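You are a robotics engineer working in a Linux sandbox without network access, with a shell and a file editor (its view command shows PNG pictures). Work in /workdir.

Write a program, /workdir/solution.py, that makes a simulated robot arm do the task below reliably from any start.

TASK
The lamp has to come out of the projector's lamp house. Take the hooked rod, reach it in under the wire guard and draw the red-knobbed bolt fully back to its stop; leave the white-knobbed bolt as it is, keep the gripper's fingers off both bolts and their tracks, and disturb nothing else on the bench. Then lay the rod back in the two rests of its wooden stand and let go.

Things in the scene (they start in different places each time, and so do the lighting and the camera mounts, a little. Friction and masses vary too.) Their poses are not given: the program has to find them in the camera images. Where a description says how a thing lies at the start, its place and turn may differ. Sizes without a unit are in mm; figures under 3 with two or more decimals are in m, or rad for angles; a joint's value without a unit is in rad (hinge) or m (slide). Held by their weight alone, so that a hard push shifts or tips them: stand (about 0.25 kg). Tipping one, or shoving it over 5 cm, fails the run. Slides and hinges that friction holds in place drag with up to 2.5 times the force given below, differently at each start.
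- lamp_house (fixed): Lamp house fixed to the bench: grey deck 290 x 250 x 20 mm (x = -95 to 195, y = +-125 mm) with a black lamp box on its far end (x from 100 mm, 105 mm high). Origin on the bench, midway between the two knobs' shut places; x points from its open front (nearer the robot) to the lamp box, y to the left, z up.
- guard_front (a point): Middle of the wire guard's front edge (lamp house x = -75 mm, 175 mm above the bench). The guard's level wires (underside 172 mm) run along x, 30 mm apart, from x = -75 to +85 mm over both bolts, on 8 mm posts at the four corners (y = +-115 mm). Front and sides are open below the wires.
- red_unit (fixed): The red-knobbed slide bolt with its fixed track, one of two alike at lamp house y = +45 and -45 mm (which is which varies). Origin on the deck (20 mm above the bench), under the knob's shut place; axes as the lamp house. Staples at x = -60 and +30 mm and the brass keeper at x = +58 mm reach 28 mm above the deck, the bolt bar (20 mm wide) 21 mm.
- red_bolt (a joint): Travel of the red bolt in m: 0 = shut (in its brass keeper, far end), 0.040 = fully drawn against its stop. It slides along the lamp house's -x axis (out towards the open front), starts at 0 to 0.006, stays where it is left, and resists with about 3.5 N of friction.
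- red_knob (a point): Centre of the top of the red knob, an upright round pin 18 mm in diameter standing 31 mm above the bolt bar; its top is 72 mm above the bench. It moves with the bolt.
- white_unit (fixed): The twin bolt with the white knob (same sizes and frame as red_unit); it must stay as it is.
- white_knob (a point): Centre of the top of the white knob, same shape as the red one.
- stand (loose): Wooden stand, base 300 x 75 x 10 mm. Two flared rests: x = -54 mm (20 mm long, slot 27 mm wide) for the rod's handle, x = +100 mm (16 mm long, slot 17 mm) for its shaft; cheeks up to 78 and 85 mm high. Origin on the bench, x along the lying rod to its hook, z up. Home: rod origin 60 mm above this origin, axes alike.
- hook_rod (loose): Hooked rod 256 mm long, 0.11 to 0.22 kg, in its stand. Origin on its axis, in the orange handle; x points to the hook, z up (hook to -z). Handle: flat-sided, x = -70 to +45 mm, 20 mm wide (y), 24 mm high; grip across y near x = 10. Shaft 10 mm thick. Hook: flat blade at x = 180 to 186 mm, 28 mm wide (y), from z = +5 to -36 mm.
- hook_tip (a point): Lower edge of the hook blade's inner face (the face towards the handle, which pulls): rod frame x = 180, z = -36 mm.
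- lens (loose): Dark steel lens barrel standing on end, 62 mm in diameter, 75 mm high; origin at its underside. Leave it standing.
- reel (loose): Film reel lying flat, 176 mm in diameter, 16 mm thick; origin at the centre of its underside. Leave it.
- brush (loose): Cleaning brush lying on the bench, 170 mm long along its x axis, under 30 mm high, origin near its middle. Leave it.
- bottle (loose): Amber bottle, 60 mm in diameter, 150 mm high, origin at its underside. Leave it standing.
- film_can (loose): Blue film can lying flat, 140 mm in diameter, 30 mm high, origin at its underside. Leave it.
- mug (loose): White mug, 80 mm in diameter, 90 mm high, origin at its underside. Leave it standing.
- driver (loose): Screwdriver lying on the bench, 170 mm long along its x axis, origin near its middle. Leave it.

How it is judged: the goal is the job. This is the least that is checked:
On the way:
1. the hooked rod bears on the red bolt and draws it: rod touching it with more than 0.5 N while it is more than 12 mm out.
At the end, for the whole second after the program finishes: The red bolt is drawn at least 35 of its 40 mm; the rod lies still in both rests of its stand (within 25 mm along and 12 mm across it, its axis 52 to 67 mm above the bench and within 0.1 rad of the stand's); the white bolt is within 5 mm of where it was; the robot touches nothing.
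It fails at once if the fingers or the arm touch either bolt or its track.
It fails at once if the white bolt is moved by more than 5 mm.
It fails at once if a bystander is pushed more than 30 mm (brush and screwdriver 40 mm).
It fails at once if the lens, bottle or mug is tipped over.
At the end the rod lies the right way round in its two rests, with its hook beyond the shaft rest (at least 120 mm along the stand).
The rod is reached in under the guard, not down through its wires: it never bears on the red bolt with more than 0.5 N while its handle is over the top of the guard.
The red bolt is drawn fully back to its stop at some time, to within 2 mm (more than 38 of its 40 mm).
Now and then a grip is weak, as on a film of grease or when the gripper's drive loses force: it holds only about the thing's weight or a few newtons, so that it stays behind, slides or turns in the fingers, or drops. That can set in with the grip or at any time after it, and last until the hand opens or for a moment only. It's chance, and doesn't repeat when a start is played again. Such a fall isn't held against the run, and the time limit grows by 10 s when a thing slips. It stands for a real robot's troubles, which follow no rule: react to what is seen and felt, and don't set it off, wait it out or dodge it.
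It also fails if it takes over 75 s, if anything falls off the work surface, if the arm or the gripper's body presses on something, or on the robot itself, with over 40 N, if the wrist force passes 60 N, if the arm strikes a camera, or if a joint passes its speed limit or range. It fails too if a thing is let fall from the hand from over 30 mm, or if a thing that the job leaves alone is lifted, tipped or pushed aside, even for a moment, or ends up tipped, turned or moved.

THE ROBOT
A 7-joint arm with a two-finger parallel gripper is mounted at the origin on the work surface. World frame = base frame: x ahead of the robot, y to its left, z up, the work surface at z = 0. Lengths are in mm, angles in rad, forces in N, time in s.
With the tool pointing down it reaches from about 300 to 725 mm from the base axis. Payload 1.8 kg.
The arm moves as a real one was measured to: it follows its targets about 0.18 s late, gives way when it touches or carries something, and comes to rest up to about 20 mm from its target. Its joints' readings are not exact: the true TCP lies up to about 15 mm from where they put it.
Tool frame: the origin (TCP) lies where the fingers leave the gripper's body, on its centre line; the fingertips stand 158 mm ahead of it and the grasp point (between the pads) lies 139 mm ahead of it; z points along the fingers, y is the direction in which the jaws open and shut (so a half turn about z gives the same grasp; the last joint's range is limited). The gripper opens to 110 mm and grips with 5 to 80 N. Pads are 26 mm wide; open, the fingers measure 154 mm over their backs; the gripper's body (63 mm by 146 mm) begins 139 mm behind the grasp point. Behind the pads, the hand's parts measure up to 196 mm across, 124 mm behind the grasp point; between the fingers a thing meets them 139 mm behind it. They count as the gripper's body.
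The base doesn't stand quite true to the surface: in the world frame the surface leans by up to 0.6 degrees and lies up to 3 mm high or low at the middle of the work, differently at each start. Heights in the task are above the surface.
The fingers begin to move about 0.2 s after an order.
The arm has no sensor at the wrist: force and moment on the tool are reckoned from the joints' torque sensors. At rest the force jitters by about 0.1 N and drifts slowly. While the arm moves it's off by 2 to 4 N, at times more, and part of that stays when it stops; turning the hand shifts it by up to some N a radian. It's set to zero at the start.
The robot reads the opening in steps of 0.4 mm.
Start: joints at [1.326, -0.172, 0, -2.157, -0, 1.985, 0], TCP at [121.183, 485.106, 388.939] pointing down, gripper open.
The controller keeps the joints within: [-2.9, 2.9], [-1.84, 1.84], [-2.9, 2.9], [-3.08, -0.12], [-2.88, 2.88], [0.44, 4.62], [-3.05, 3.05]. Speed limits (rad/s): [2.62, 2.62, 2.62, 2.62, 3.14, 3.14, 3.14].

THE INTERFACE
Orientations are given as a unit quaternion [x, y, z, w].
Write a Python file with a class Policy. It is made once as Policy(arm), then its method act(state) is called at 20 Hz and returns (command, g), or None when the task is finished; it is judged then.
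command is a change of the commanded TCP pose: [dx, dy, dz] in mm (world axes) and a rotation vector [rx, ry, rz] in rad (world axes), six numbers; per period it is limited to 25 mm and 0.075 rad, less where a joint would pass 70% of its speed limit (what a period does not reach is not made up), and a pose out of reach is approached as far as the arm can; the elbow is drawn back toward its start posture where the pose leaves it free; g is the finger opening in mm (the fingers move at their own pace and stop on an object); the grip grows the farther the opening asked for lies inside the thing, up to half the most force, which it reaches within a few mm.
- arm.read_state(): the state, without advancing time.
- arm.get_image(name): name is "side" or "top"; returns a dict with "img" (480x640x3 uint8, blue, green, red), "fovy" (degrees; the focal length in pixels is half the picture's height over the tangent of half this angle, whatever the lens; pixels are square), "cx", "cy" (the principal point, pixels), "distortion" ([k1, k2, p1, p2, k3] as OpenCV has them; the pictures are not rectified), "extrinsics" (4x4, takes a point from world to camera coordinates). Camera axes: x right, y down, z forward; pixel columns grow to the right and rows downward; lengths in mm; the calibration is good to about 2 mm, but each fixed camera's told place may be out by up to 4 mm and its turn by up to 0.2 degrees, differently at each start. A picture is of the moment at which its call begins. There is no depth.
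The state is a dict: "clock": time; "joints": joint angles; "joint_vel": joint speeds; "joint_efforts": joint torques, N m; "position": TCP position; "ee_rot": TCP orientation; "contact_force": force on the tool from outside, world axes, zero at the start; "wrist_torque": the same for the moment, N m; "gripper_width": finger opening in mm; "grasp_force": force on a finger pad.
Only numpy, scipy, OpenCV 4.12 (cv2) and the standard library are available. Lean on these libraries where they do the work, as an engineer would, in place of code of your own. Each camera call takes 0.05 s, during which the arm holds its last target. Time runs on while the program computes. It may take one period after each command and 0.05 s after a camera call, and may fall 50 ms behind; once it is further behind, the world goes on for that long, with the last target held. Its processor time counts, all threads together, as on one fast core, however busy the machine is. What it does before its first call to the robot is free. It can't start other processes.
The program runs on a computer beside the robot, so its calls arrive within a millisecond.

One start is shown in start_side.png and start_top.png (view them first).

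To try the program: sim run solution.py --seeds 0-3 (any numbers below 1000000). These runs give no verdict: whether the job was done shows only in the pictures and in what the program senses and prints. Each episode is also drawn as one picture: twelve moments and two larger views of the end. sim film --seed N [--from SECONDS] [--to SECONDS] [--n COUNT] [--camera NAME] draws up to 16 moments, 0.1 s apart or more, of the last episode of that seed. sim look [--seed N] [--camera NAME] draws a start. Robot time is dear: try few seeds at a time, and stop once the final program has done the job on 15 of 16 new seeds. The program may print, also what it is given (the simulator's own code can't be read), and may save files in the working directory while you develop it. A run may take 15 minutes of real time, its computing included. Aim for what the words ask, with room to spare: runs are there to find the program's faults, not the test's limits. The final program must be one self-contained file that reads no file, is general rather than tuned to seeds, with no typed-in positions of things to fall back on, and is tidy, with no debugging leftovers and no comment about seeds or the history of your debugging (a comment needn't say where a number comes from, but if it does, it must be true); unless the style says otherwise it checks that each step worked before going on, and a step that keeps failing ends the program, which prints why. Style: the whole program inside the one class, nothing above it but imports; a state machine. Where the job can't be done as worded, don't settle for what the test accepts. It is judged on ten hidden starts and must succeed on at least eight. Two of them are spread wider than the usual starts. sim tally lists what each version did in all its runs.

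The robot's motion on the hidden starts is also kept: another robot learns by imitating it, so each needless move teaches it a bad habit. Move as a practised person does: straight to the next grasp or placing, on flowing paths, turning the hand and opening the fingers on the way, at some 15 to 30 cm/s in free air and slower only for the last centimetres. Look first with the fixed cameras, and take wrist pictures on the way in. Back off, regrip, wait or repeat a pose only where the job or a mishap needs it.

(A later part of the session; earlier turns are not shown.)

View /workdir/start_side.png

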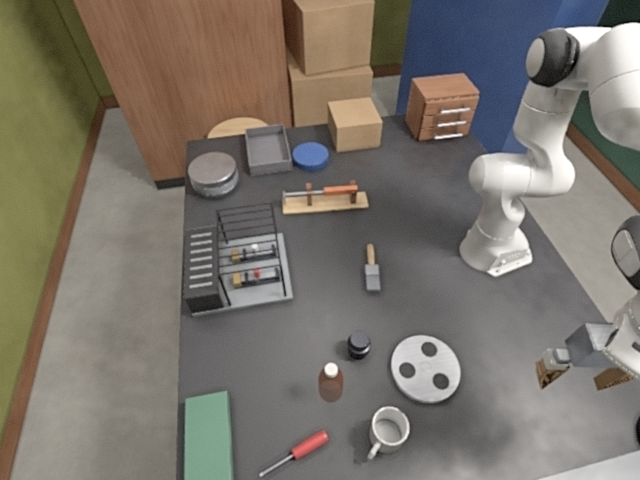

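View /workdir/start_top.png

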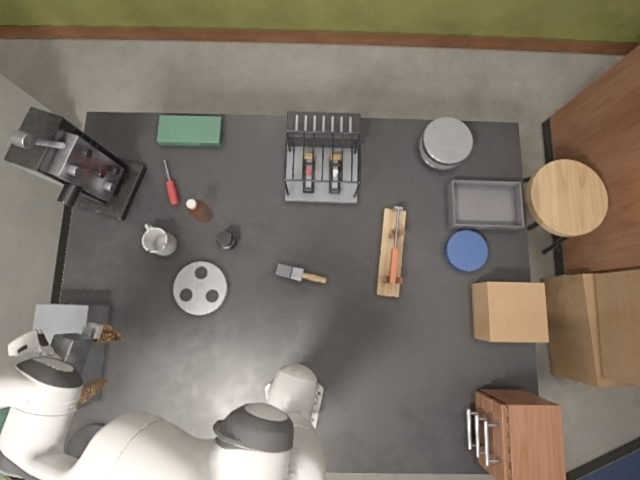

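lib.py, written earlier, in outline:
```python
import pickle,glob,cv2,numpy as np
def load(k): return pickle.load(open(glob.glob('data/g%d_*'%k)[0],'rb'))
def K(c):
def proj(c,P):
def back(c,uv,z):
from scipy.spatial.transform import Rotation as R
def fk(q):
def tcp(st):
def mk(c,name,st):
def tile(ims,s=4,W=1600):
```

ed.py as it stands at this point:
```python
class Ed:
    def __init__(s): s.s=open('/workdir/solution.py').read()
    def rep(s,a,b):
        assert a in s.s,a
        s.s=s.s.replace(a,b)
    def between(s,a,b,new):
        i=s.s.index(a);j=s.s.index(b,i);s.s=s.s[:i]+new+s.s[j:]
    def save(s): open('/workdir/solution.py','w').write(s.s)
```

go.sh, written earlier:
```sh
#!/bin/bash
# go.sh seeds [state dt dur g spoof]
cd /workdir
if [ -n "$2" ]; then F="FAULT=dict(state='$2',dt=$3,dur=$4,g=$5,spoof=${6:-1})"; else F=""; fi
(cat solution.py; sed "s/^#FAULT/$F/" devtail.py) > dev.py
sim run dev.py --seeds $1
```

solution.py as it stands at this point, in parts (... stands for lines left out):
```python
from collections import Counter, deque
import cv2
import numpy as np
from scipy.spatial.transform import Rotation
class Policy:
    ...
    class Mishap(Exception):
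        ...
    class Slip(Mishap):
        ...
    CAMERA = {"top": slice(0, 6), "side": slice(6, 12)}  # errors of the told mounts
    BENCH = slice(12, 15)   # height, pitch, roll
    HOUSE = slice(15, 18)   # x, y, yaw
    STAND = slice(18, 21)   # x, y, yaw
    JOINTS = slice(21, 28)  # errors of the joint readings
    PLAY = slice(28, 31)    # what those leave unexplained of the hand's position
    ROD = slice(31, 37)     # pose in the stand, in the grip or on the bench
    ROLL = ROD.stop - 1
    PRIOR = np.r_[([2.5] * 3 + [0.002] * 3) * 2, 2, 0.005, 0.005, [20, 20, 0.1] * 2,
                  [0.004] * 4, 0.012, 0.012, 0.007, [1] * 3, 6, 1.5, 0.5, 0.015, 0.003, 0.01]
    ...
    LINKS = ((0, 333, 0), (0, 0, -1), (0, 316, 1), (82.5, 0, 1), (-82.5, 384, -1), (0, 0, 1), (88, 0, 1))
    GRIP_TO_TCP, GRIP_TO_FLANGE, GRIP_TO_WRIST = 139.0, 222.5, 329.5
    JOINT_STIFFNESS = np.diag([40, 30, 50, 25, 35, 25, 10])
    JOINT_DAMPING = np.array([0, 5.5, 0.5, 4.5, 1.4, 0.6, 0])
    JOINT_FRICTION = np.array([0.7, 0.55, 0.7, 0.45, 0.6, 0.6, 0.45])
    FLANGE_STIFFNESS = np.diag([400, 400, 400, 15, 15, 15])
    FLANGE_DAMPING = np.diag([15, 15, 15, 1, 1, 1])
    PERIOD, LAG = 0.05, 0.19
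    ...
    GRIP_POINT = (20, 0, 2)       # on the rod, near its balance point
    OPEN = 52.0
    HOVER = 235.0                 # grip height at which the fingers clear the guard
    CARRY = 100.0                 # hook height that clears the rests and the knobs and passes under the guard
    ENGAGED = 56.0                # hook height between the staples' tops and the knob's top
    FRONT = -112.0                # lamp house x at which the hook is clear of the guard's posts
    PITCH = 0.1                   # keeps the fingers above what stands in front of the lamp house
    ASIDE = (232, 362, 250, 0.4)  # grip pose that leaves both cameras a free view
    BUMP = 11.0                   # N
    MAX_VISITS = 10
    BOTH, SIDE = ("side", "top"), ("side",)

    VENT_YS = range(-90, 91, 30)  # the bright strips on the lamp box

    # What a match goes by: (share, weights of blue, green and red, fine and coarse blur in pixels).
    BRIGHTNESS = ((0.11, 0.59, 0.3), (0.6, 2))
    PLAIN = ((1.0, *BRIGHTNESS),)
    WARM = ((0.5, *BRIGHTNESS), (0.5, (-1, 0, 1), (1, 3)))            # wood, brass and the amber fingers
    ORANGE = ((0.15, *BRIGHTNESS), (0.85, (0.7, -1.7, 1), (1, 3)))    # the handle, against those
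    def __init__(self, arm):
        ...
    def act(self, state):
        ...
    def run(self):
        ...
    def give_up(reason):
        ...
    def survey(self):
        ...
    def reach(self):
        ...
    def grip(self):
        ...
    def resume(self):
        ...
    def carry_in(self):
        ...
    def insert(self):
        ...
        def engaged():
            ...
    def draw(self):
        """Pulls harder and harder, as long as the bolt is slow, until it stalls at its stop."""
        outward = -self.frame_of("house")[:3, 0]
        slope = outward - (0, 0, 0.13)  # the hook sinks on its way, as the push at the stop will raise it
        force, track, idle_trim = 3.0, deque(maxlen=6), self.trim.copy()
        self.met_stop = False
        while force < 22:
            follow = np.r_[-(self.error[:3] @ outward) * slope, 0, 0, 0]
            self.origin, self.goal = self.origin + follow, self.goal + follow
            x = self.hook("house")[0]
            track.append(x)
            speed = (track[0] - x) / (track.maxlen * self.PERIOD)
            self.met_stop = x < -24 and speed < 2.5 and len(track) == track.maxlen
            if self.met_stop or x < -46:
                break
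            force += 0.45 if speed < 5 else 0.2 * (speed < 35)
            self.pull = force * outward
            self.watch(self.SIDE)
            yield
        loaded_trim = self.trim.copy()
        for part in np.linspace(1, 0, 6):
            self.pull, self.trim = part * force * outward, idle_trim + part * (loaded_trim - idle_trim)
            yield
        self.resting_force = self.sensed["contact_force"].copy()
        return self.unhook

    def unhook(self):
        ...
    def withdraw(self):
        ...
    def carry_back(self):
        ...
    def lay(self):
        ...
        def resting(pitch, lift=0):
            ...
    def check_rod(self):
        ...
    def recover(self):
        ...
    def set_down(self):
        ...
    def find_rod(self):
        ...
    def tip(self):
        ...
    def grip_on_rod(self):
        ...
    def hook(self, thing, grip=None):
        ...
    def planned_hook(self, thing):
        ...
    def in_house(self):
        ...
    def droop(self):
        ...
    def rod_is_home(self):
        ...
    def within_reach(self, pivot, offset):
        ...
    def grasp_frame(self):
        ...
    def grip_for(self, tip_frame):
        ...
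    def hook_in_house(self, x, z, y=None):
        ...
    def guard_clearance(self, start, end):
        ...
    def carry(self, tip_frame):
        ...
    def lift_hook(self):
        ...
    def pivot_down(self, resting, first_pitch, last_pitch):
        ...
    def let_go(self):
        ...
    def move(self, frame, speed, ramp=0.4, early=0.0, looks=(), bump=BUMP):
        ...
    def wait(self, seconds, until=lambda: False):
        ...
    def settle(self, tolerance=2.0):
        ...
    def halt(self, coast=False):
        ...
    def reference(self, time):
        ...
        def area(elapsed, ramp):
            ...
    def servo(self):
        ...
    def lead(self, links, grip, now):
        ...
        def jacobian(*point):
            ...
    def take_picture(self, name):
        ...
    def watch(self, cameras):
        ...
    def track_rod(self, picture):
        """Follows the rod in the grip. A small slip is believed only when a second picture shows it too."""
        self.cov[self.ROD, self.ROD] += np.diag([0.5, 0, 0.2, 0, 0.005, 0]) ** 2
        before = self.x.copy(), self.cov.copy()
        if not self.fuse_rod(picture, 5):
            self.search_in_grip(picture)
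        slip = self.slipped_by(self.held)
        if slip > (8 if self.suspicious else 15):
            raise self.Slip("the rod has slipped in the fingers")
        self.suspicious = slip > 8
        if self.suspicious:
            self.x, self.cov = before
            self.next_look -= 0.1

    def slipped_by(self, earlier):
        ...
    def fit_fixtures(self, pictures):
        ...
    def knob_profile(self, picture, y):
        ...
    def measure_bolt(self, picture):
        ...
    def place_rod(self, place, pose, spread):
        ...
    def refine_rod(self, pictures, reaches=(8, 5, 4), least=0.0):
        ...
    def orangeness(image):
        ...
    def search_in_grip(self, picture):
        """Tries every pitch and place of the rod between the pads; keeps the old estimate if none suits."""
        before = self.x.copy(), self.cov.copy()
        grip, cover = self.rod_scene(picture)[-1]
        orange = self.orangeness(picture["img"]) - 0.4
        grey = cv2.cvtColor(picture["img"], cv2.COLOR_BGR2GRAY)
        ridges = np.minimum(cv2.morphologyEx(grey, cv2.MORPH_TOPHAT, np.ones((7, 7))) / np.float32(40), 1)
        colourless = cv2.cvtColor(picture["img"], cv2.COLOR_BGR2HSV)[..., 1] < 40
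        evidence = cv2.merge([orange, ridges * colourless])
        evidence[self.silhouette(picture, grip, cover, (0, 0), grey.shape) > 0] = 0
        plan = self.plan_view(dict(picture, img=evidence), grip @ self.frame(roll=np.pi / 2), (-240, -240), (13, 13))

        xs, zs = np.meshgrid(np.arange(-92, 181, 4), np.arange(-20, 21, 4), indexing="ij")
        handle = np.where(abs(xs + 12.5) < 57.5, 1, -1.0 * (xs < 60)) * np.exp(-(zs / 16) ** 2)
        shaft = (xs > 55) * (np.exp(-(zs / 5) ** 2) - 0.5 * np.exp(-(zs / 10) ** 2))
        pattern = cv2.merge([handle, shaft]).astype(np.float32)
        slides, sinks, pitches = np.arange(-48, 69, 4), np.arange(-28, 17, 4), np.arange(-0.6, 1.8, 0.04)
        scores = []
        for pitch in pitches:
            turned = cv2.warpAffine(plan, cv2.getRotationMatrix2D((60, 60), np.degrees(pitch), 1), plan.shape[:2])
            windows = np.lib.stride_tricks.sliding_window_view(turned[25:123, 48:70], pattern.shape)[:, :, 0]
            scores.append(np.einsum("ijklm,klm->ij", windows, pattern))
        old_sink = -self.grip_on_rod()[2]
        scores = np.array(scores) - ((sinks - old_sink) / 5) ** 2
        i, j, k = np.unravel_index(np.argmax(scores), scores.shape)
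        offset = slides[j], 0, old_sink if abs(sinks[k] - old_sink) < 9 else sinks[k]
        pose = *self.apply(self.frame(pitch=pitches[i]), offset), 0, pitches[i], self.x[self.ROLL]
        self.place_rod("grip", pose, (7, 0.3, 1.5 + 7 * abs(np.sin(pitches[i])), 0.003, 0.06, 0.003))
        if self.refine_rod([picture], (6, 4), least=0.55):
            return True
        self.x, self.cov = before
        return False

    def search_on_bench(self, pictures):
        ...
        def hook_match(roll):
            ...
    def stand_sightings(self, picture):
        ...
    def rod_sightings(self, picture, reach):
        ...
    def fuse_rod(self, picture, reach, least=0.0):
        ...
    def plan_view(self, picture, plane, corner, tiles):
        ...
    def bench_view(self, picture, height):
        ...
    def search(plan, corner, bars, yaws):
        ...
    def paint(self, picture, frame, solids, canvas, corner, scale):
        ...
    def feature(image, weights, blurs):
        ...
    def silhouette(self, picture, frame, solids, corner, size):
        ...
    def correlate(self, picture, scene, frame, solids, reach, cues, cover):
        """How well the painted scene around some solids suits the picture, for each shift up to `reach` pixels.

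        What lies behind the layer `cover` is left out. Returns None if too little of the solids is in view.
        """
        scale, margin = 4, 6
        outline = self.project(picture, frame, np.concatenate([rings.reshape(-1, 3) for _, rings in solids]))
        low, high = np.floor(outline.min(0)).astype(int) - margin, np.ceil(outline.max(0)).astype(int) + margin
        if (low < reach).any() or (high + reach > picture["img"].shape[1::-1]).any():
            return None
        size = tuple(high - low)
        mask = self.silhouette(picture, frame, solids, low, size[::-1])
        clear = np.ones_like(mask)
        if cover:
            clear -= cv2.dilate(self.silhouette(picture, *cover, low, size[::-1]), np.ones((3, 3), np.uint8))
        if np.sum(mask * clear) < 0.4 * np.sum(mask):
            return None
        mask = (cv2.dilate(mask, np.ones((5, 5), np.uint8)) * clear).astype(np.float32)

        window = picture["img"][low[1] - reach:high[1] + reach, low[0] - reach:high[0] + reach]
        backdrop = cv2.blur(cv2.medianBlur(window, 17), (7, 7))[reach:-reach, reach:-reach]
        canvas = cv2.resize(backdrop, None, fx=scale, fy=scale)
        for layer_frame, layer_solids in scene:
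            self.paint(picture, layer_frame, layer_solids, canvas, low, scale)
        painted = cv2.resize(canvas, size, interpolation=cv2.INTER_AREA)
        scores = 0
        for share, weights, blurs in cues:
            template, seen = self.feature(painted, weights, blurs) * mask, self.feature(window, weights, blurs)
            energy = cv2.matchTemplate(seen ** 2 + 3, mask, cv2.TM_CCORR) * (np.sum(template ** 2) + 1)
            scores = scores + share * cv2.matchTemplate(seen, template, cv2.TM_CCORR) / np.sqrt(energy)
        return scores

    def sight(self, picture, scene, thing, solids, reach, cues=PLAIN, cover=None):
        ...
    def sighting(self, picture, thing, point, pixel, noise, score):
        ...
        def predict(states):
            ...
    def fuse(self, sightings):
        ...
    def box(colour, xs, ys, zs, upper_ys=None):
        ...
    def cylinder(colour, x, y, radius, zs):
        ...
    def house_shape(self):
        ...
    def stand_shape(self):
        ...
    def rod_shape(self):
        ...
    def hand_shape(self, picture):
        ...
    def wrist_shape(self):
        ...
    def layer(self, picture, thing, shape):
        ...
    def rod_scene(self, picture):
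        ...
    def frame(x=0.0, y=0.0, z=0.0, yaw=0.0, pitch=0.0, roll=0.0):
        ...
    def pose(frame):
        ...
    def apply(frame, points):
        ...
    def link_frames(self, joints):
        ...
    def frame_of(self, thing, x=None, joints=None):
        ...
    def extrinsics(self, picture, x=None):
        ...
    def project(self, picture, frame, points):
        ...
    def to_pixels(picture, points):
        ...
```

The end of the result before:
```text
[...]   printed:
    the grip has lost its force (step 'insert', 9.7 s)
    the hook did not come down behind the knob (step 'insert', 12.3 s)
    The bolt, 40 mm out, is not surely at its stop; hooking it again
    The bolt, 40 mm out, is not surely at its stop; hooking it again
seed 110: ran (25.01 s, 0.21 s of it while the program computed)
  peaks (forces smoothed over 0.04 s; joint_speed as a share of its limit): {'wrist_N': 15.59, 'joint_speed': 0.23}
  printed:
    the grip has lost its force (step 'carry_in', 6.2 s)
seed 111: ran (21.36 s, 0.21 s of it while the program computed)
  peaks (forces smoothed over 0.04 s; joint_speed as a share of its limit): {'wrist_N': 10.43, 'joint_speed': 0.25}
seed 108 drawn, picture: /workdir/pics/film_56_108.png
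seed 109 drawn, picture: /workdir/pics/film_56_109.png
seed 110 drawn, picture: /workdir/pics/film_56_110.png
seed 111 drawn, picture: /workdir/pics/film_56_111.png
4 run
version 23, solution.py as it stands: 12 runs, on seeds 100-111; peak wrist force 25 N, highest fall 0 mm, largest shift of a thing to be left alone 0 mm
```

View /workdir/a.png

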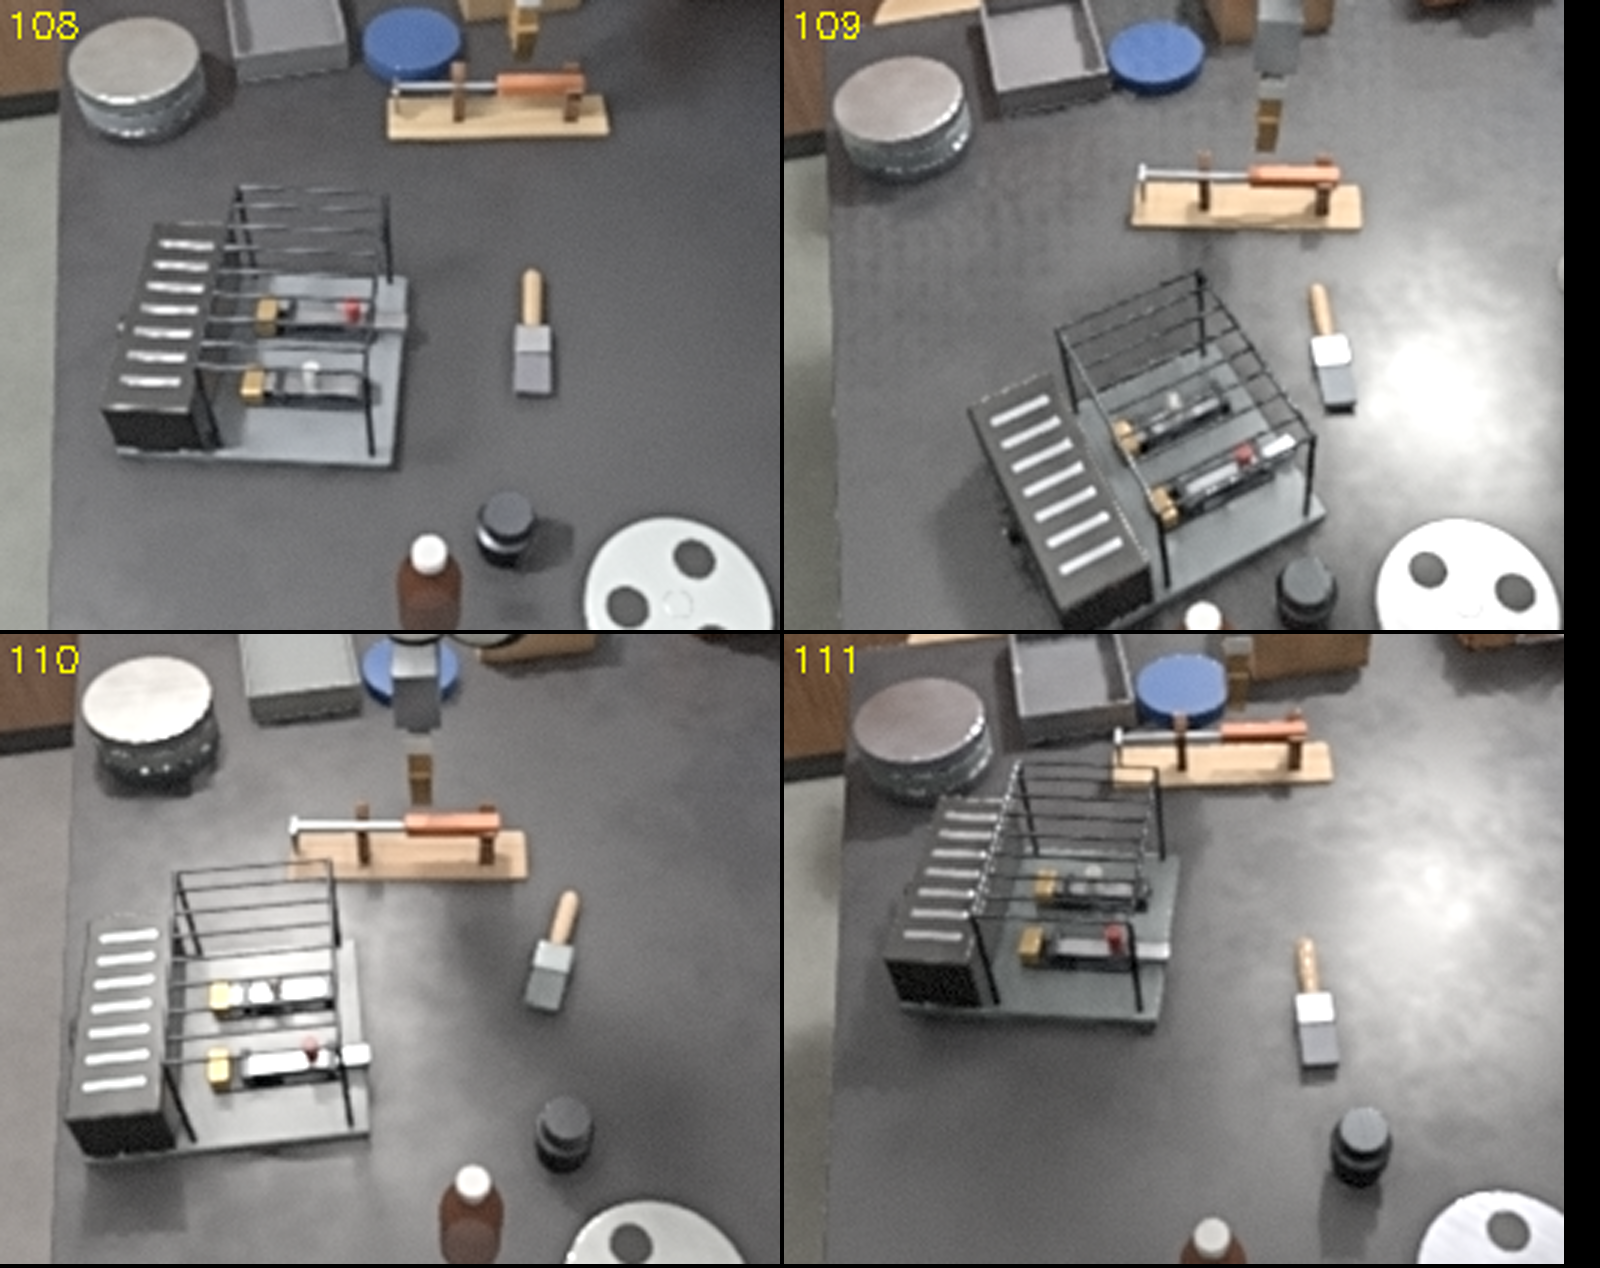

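```bash
cd /workdir && sim film --seed 109 --from 9 --to 27 --n 16 --camera side; python3 - <<'EOF'
import cv2,glob,os
f=max(glob.glob('/workdir/pics/part_*_109.png'),key=os.path.getmtime);im=cv2.imread(f);print(f,im.shape)
from lib import tile
h,w=im.shape[0]//4,im.shape[1]//4
ims=[]
for i in range(16):
    c=im[i//4*h:(i//4+1)*h,i%4*w:(i%4+1)*w];t=c[:14,:70].copy();c=c[int(.40*h):int(.74*h),int(.34*w):int(.66*w)].copy();ims.append(c)
cv2.imwrite('a.png',tile(ims,390/ims[0].shape[1]))
EOF
```

View /workdir/a.png

```text
picture: /workdir/pics/part_4_109.png
/workdir/pics/part_4_109.png (900, 1200, 3)
```

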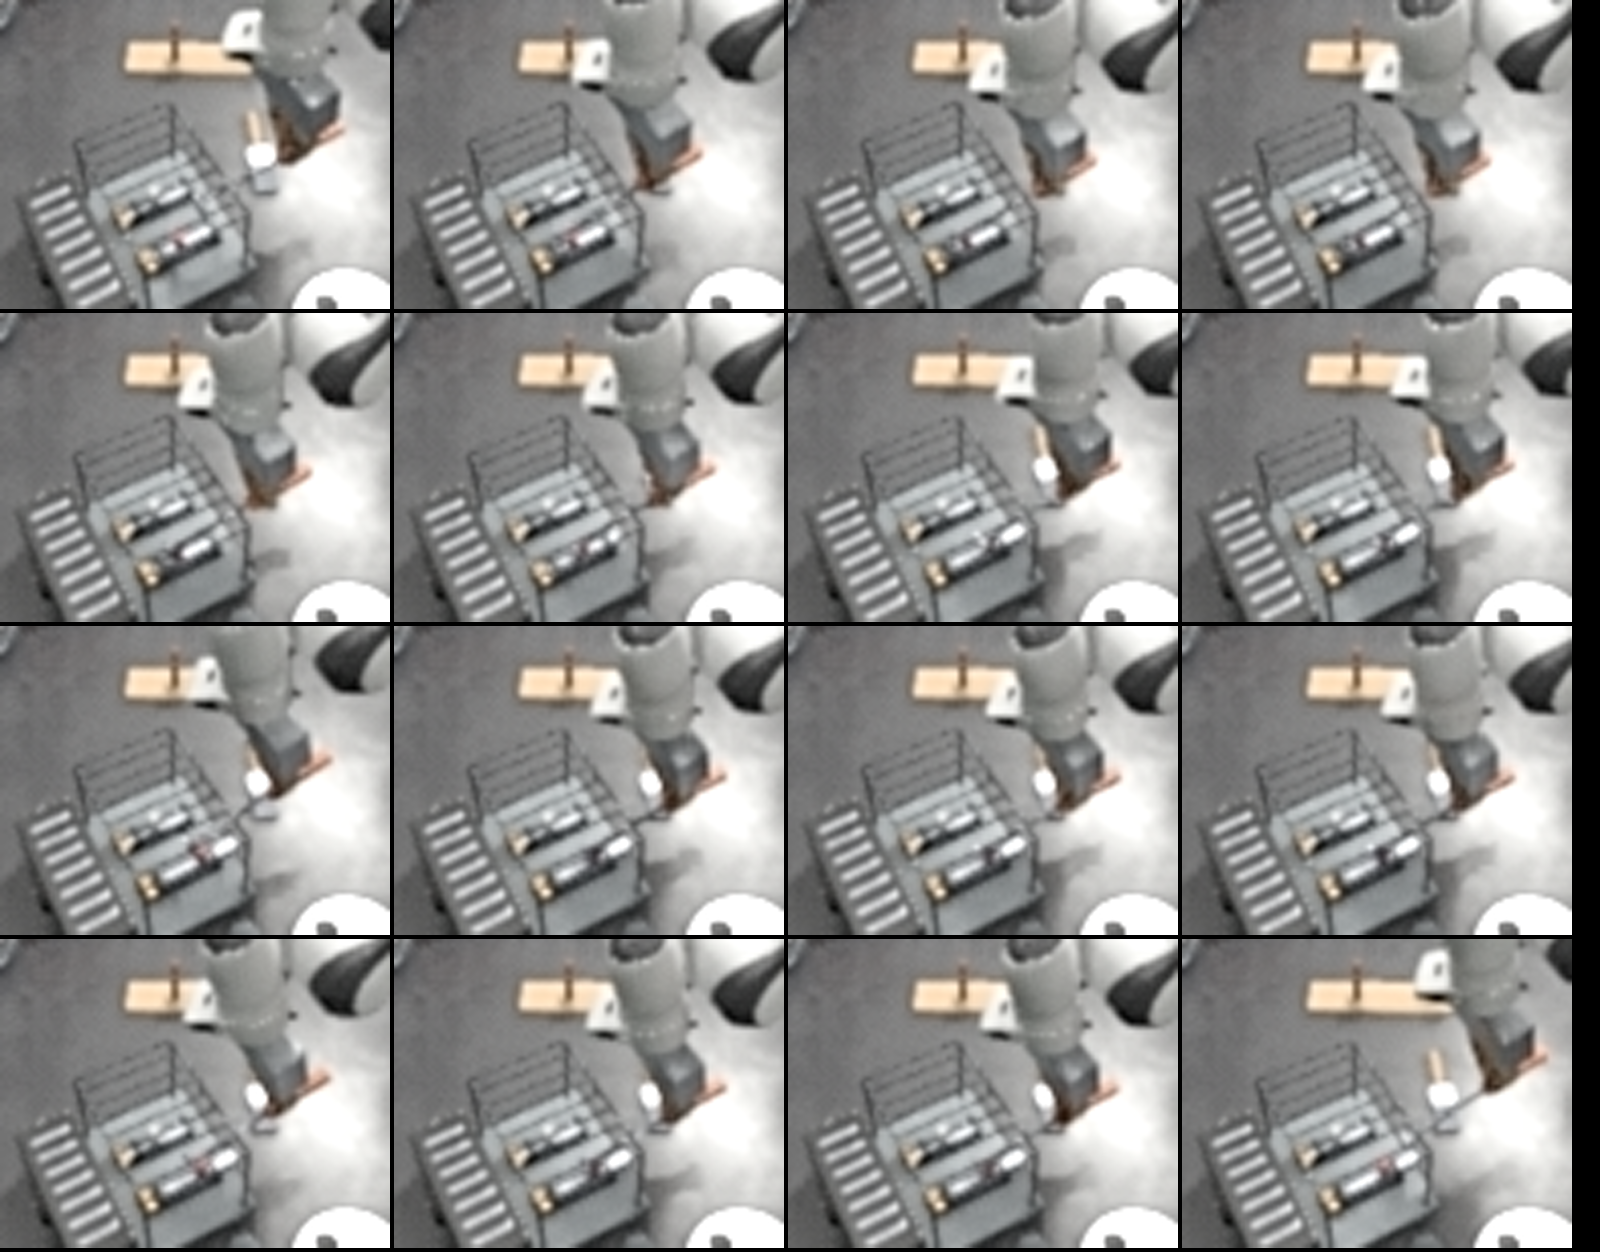

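```bash
cd /workdir && ./go.sh 109 insert 0.8 0.2 19.2 0; cat > fr.py <<'EOF'
from lib import *
import sys,solution
from collections import deque
for k in sys.argv[1:]:
    d=pickle.load(open('runs/r%s.pkl'%k,'rb'));P=solution.Policy(None);M=d['M']
    for (t0,n),(t1,_) in zip(M,M[1:]):
        if n!='draw':continue
        f=3;tr=deque(maxlen=6);o=[]
        LL=[l for l in d['L'] if t0<=l['st']['clock']<t1][:-6]
        for l in LL:
            P.x=l['x'];P.sensed=l['st'];P.rod_place='grip';x=P.hook('house')[0];tr.append(x);s=(tr[0]-x)/.3
            f+=.45 if s<5 else .2*(s<35);o.append((x,f))
        if o:print(k,' '.join('%.0f:%.0f'%a for a in o[::4]+o[-1:]))
EOF
python3 fr.py 19 20 21 22 23 24 25 26 27 28
```

```text
seed 109: ran (21.36 s, 0.21 s of it while the program computed)
  peaks (forces smoothed over 0.04 s; joint_speed as a share of its limit): {'wrist_N': 13.7, 'joint_speed': 0.24}
  printed:
    the grip has lost its force (step 'insert', 9.4 s)
    0.0 survey > 0.0 reach > 5.3 grip > 5.7 carry_in > 8.2 insert > FAULT@9.1 > 9.4 recover[rod [-19.4  -0.1  -0.2] [0.   0.01 0.  ] hook [ 9.4 44.  88.5] tr 0.7] > 9.7 insert > 10.7 draw[rod [-16.2  -0.2   1.5] [ 0.   -0.02  0.  ] hook [17.8 44.5 55.8] tr 0.7] > 13.4 unhook[rod [-15.3  -0.1   1.6] [ 0.   -0.05  0.  ] hook [-25.5  42.1  56.7] tr 0.7] > 14.3 withdraw > 15.0 carry_back > 16.7 lay > 19.1 check_rod[rod [ 0.  0. 60.] [0. 0. 0.] hook [-109.7 -388.2   68. ] tr 40.0]
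    END 20.0 drawn True travel 40.0 stand [ 0.66 -0.66 64.31  0.    0.01  0.  ] dq [  6.  -2.   3.  -5.  15. -11. -10.] house [571.13 108.32   0.24] /workdir/runs/r28.pkl
seed 109 drawn, picture: /workdir/pics/film_57_109.png
1 run
19 11:3 9:5 3:6 3:7 3:9 1:10 -3:11 -9:12 -17:13 -26:13 -32:14 -32:14
20 18:3 13:5 9:6 8:7 5:8 -1:8 -8:9 -17:10 -26:10 -31:11 -31:11
21 17:3 15:5 10:6 9:7 9:9 8:10 5:11 1:12 -5:13 -10:14 -20:14 -30:14 -31:15 -31:15
22 18:3 13:5 9:6 8:7 7:8 7:10 4:12 2:13 -3:13 -11:14 -21:15 -29:15 -32:15 -32:15
23 14:3 8:5 5:6 3:6 1:7 0:8 0:10 -1:11 -5:12 -10:13 -17:14 -24:14 -31:15 -35:16 -35:16
24 17:3 12:5 8:6 7:7 7:9 4:10 -1:11 -6:12 -15:12 -24:13 -33:13 -33:14
25 15:3 9:5 6:6 6:7 6:9 4:10 -0:11 -4:12 -10:13 -18:14 -27:14 -34:15 -34:15 -34:15
26 14:3 12:5 5:6 3:7 3:8 3:10 2:12 -0:12
26 12:3 2:5 -2:5 -2:6 -3:8 -3:10 -7:11 -12:11 -19:12 -28:13 -33:13 -33:14
27 14:3 12:5 6:6 6:7 5:9 5:10 2:11 -1:12 -7:13 -16:14 -22:14 -31:14 -32:15 -32:16
28 18:3 16:5 14:6 14:7 11:9 7:9 1:10 -8:11 -18:11 -26:11 -26:12 -26:12
```

```bash
cd /workdir && cat > ov.py <<'EOF'
from lib import *
import sys,solution
d=run(sys.argv[1]);P=solution.Policy(None);P.red_y=d['red_y'];ims=[]
for p in d['P']:
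    if p['name']!='side' or not float(sys.argv[2])<=p['t']<=float(sys.argv[3]):continue
    P.x=p['x'].copy();P.sensed=p['st'];P.rod_place=p['place']
    S=P.rod_sightings(p,5)
    print('%.1f'%p['t'],P.x[P.ROD].round(2),P.x[P.PLAY].round(1),[(round(s['score'],2),(s['pixel']-s['predict']([P.x])[0]).round(1).tolist() if 'pixel' in s else s.get('hidden')) for s in S])
    c=P.project(p,P.frame_of('grip',joints=p['joints']),(50,0,0))[0].astype(int)-(65,45)
    im=cv2.resize(p['img'][c[1]:c[1]+90,c[0]:c[0]+130],None,fx=4,fy=4,interpolation=cv2.INTER_CUBIC)
    for fr,sol in P.rod_scene(p):
        for _,r in sol:
            o=np.round((P.project(p,fr,r)-c+.5)*4).astype(np.int32);cv2.polylines(im,[cv2.convexHull(o)],True,(0,255,0),1)
    cv2.putText(im,'%.1f'%p['t'],(2,14),0,.5,(0,0,255));ims.append(im)
cv2.imwrite('a.png',tile(ims[::max(1,len(ims)//9)][:9],1))
EOF
python3 ov.py 28 8 14.5
```

View /workdir/a.png

```text
8.1 [-20.35  -0.06   0.08   0.     0.01   0.  ] [-0.1 -0.8 -0. ] [(0.69, [0.4, -0.3]), (0.0, True), (0.65, [-0.1, -0.2])]
8.7 [-20.41  -0.06   0.03   0.     0.01   0.  ] [-0.6 -0.8  0.2] [(0.0, True), (0.0, True), (0.61, [-0.4, -0.1])]
9.3 [-20.4   -0.06  -0.09   0.     0.01   0.  ] [-0.6 -1.   0.4] [(0.86, [-0.8, 0.0]), (0.0, True), (0.0, None)]
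9.7 [-19.35  -0.09  -0.16   0.     0.01   0.  ] [-0.4 -1.2  0.4] [(0.88, [-0.4, -0.0]), (0.0, True), (0.3, [3.2, 4.4])]
9.7 [-17.63  -0.13   0.8    0.    -0.04   0.  ] [-0.4 -1.2  0.4] [(0.88, [-0.0, -0.4]), (0.0, True), (0.0, None)]
10.0 [-17.17  -0.16   1.39   0.    -0.02   0.  ] [-0.4 -1.3  0.5] [(0.89, [-0.1, -0.1]), (0.0, True), (0.0, None)]
10.3 [-16.79  -0.17   1.42   0.    -0.02   0.  ] [-0.5 -1.3  0.5] [(0.88, [-0.2, -0.1]), (0.0, True), (0.0, None)]
10.6 [-16.5   -0.17   1.46   0.    -0.02   0.  ] [-0.6 -1.4  0.6] [(0.87, [0.0, -0.1]), (0.0, True), (0.22, [-3.1, -0.8])]
10.9 [-16.24  -0.17   1.47   0.    -0.02   0.  ] [-0.6 -1.5  0.7] [(0.0, True), (0.0, True), (0.28, [0.8, -1.2])]
11.2 [-15.72  -0.08   1.15   0.    -0.05   0.  ] [-0.7 -1.4  0.7] [(0.86, [-0.2, -0.2]), (0.0, True), (0.28, [-1.1, 0.0])]
11.5 [-15.36  -0.1    1.4    0.    -0.05   0.  ] [-0.7 -1.5  0.7] [(0.89, [-0.1, -0.1]), (0.0, True), (0.31, [-2.3, 0.8])]
11.8 [-15.04  -0.12   1.63   0.    -0.04   0.  ] [-0.8 -1.5  0.7] [(0.0, True), (0.0, True), (0.28, [0.9, -0.6])]
12.1 [-15.06  -0.08   1.44   0.    -0.05   0.  ] [-0.9 -1.5  0.7] [(0.0, True), (0.0, True), (0.26, [0.7, -0.3])]
12.4 [-15.32  -0.08   1.55   0.    -0.05   0.  ] [-0.8 -1.5  0.7] [(0.0, True), (0.0, True), (0.26, [0.4, -0.0])]
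12.7 [-15.32  -0.08   1.55   0.    -0.05   0.  ] [-0.8 -1.5  0.7] [(0.0, True), (0.0, True), (0.23, [0.8, -0.6])]
13.0 [-15.32  -0.08   1.55   0.    -0.05   0.  ] [-0.8 -1.5  0.7] [(0.0, True), (0.0, True), (0.21, [0.8, 0.2])]
13.6 [-15.32  -0.08   1.55   0.    -0.05   0.  ] [-0.8 -1.5  0.7] [(0.0, True), (0.0, True), (0.19, [1.1, 0.3])]
13.9 [-15.32  -0.08   1.55   0.    -0.05   0.  ] [-0.8 -1.6  0.7] [(0.0, True), (0.0, True), (0.23, [0.6, -0.8])]
14.2 [-15.32  -0.08   1.55   0.    -0.05   0.  ] [-1.  -1.5  0.8] [(0.0, True), (0.0, True), (0.21, [-0.1, -1.7])]
14.3 [-15.99  -0.12   2.51   0.    -0.1    0.  ] [-1.1 -1.5  0.8] [(0.87, [-0.3, -0.3]), (0.0, True), (0.29, [1.1, 1.2])]
```

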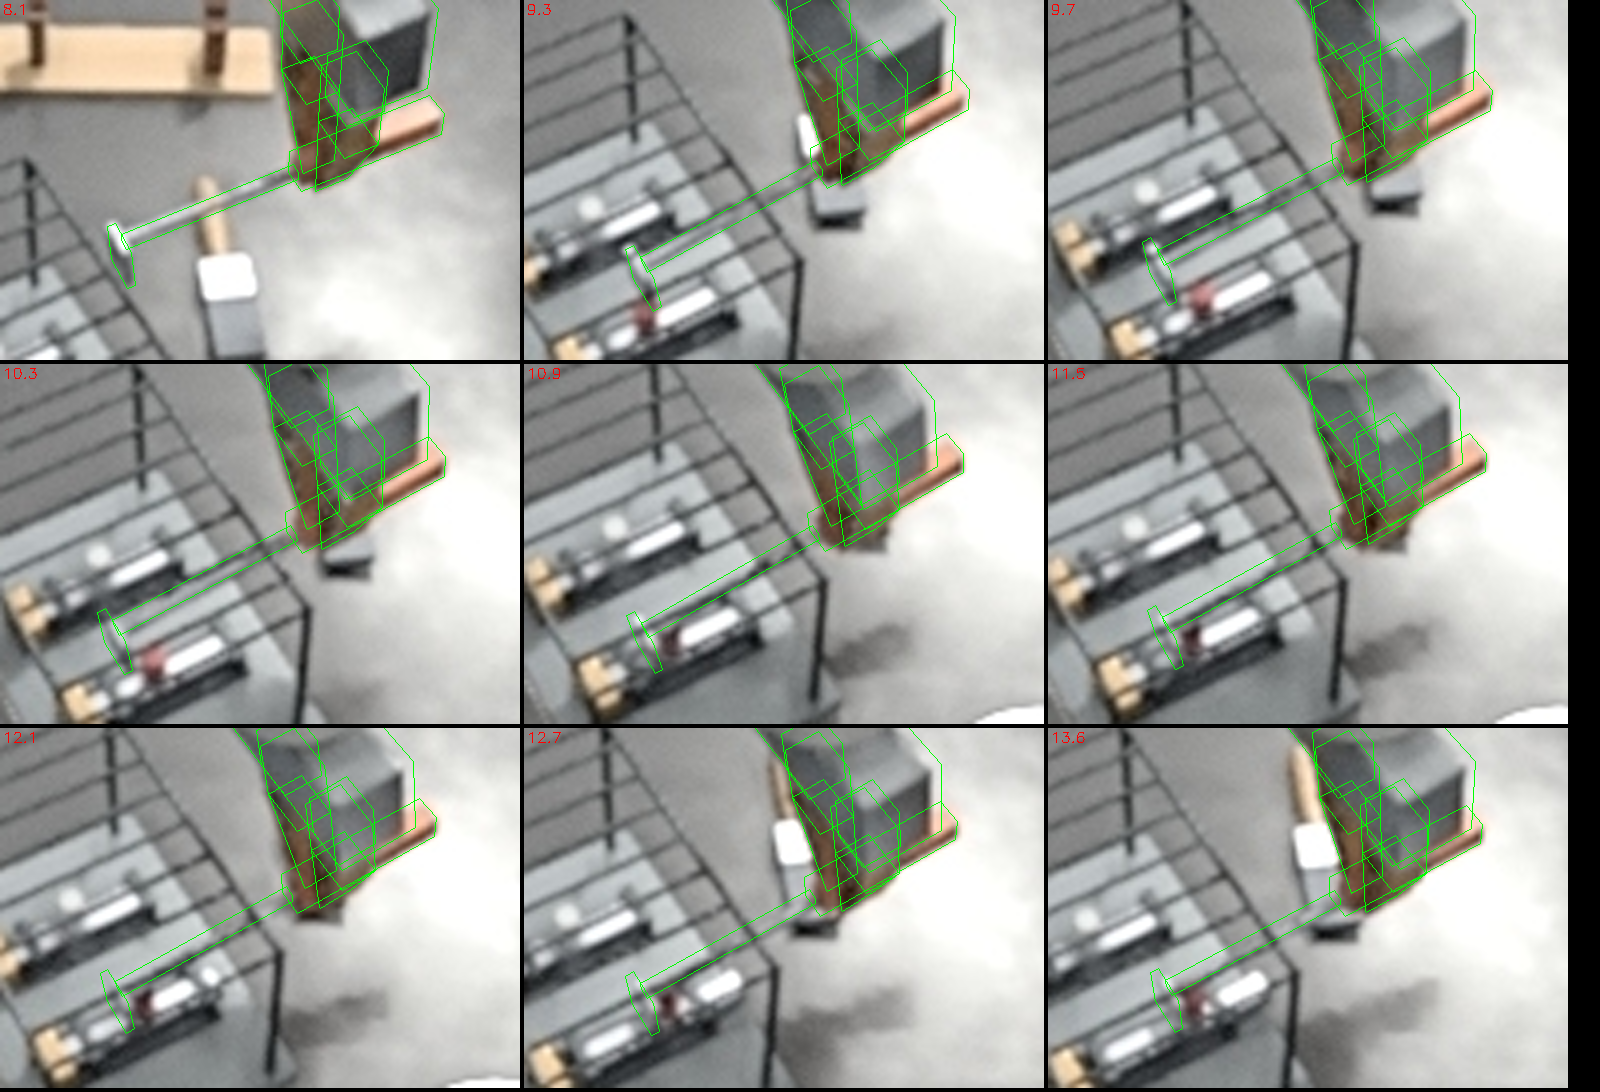

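```bash
cd /workdir && cat rp.py; cp solution.py v23.py; python3 rp.py 28 26 25 24 22 2>&1 | cut -c1-250 | tail -40
```

```text
from lib import *
import solution,sys,time
class Arm:
    def read_state(s):return dict(s.p['st'],joints=s.p['joints'],gripper_width=s.p['opening'])
    def get_image(s,n):return s.p
for r in sys.argv[1:]:
    d=run(r);A=Arm();P=solution.Policy(A);P.sensed=d['P'][0]['st'];P.fit_fixtures(d['P'][:2]);D=[];ev=[];tr=[];ns=[0]
    f=P.search_in_grip
    def cnt(p):ns[0]+=1;return f(p)
    P.search_in_grip=cnt
    for p in d['P'][2:]:
        A.p=p;P.sensed=dict(p['st'],grasp_force=40,gripper_width=17.8)
        if p['place']=='grip' and P.rod_place!='grip':
            l=[l for l in d['L'] if l['place']=='grip'][0];P.sensed=dict(l['st'],grasp_force=40,gripper_width=17.8)
            x,_,z,_,pt,_=P.pose(np.linalg.inv(P.frame_of('grip'))@P.frame_of('rod'));P.place_rod('grip',(x,0,z,0,pt,0),(2,.3,2,.003,.012,.003));P.held=P.gripped=P.x[P.ROD].copy()
        if p['place']!='grip' and P.rod_place=='grip':break
        P.next_look=-1
        try:P.watch((p['name'],))
        except P.Mishap as m:
            ev.append((round(p['t'],1),P.x[P.ROD][[0,2,4]].round(2).tolist()));P.held=P.x[P.ROD].copy()
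            if len(ev)>3:break
        if P.rod_place=='grip' and not ev:D.append(np.r_[P.slipped_by(P.gripped),(P.x[P.ROD]-P.gripped)[[0,2,4]]*[1,1,160]])
    D=np.array(D);print(r,'max',D.max(0).round(1),'min',D.min(0).round(1)[1:],'searches',ns[0],ev)
28 max [5.3 5.2 3.9 1.9] min [-0.2  2.2 -7.7] searches 11 []
26 max [2.8 0.1 2.3 1.4] min [-1.6  1.  -2.1] searches 2 [(12.1, [-10.45, -9.36, -0.2])]
25 max [ 4.  -0.1  2.4  0.9] min [-4.   1.5 -3.9] searches 0 []
24 max [ 4.  -0.1  0.   1.3] min [-3.6 -1.  -3.8] searches 0 []
22 max [4.  3.9 1.5 0.4] min [ 0.5  0.7 -2. ] searches 0 []
```

```bash
cd /workdir && cat > e3.py <<'EOF'
from ed import *
e=Ed()
e.rep('np.sum(mask * clear) < 0.4 * np.sum(mask)','np.sum(mask * clear) < 0.2 * np.sum(mask)')
e.rep('''        """Tries every pitch and place of the rod between the pads; keeps the old estimate if none suits."""
''','''        """Tries every pitch and place of the rod between the pads; keeps the old estimate unless it has slipped."""
''')
e.rep('''        if self.refine_rod([picture], (6, 4), least=0.55):
            return True
        self.x, self.cov = before
        return False
''','''        found = self.refine_rod([picture], (6, 4), least=0.55) > 0
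        if not found or self.slipped_by(self.held) < self.SMALL_SLIP:
            self.x, self.cov = before
        return found
''')
e.rep('''        if slip > (8 if self.suspicious else 15):''','''        if slip > (self.SMALL_SLIP if self.suspicious else self.CLEAR_SLIP):''')
e.rep('self.suspicious = slip > 8','self.suspicious = slip > self.SMALL_SLIP')
e.rep('''    MAX_VISITS = 10
''','''    SMALL_SLIP, CLEAR_SLIP = 8.0, 15.0
    MAX_VISITS = 10
''')
e.rep('''        self.met_stop = False
        while force < 22:''','''        near_stop = min(-20, self.hook("house")[0] - 25)  # a stall short of this may be friction, unless the pull is hard
        self.met_stop = False
        while force < 22:''')
e.rep('''            self.met_stop = x < -24 and speed < 2.5 and len(track) == track.maxlen
''','''            self.met_stop = speed < 2.5 and (x < near_stop or force > 17)
''')
e.save()
EOF
python3 e3.py; python3 rp.py 28 26 25 24 22 21 20 19 18 17 14 13 12 9 2>&1 | cut -c1-250; cp solution.py /tmp/new.py; cp v23.py solution.py; echo OLD; python3 rp.py 21 20 19 18 17 14 13 12 9| cut -c1-250;  cp /tmp/new.py solution.py; awk 'length>120' solution.py
```

```text
28 max [6.2 5.3 3.6 1.9] min [-0.2  2.3 -3.7] searches 0 []
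26 max [2.8 0.1 2.3 1.4] min [-1.6  1.  -2.1] searches 2 [(12.1, [-10.45, -9.36, -0.2])]
25 max [ 4.  -0.1  2.4  0.9] min [-4.   1.5 -3.9] searches 0 []
24 max [ 4.  -0.1  0.   1.3] min [-3.6 -1.  -3.8] searches 0 []
22 max [4.1 3.9 1.8 0.4] min [ 0.5  1.  -3.9] searches 0 []
21 max [7.5 7.3 1.7 1.3] min [ 0.7  0.2 -2.8] searches 0 []
20 max [ 5.1 -0.5  3.3  2.7] min [-3.3  0.8 -2. ] searches 0 []
19 max [ 4.4 -0.9  0.8  0.1] min [-4.2 -1.1 -3.3] searches 0 []
18 max [ 5.1 -0.6  0.8  0.8] min [-5.1 -0.7 -0.8] searches 0 []
17 max [ 2.2  0.7  1.5 -0.3] min [-2.2  0.5 -3. ] searches 2 [(18.5, [-17.64, -42.72, -0.22]), (18.8, [-20.81, -26.48, -0.03])]
14 max [1.1 0.6 0.9 0.4] min [0.1 0.7 0.2] searches 3 [(6.6, [-17.99, -23.29, -0.02])]
13 max [2.9 0.9 2.4 1.2] min [0.2 0.9 0.2] searches 3 []
12 max [3.6 0.2 1.6 4.2] min [-1.5  0.5  0. ] searches 5 [(12.5, [-12.4, -4.56, -0.06]), (14.6, [-8.24, -8.35, 0.54]), (15.5, [-7.91, -13.11, 0.97]), (16.1, [-8.26, -4.44, 1.19])]
9 max [1.  0.  0.8 0.8] min [-0.6 -0.1  0.2] searches 5 [(7.5, [31.22, -22.68, -0.04]), (7.9, [47.26, -12.46, 0.01]), (8.2, [34.89, -13.79, -0.14]), (8.6, [43.15, 0.43, 0.02])]
OLD
21 max [6.  4.5 1.7 5.2] min [ 0.7  0.1 -2.6] searches 15 []
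20 max [ 5.1 -0.4  3.3  2.7] min [-3.3  1.1 -3. ] searches 0 []
19 max [ 4.4 -0.9  0.8  0.1] min [-4.2 -1.1 -3.3] searches 0 []
18 max [ 5.1 -0.6  0.8  0.8] min [-5.1 -0.7 -0.8] searches 0 []
17 max [ 2.2  0.7  1.5 -0.3] min [-2.2  0.5 -3. ] searches 2 [(18.5, [-17.64, -42.72, -0.22]), (18.8, [-20.81, -26.48, -0.03])]
14 max [1.1 0.6 0.9 0.4] min [0.1 0.7 0.2] searches 3 [(6.6, [-17.99, -23.29, -0.02])]
13 max [2.9 0.9 2.4 1.2] min [0.2 0.9 0.2] searches 3 []
12 max [3.6 0.2 1.6 4.2] min [-1.5  0.5  0. ] searches 5 [(12.5, [-12.4, -4.56, -0.06]), (14.6, [-8.23, -8.38, 0.54]), (15.5, [-7.89, -13.12, 0.97]), (16.1, [-8.35, -4.49, 1.19])]
9 max [1.  0.  0.8 0.8] min [-0.6 -0.1  0.2] searches 7 [(7.5, [31.22, -22.68, -0.04]), (7.9, [47.26, -12.46, 0.01]), (8.2, [30.43, -28.75, -0.01]), (8.6, [40.59, -2.66, 0.01])]
        near_stop = min(-20, self.hook("house")[0] - 25)  # a stall short of this may be friction, unless the pull is hard
```

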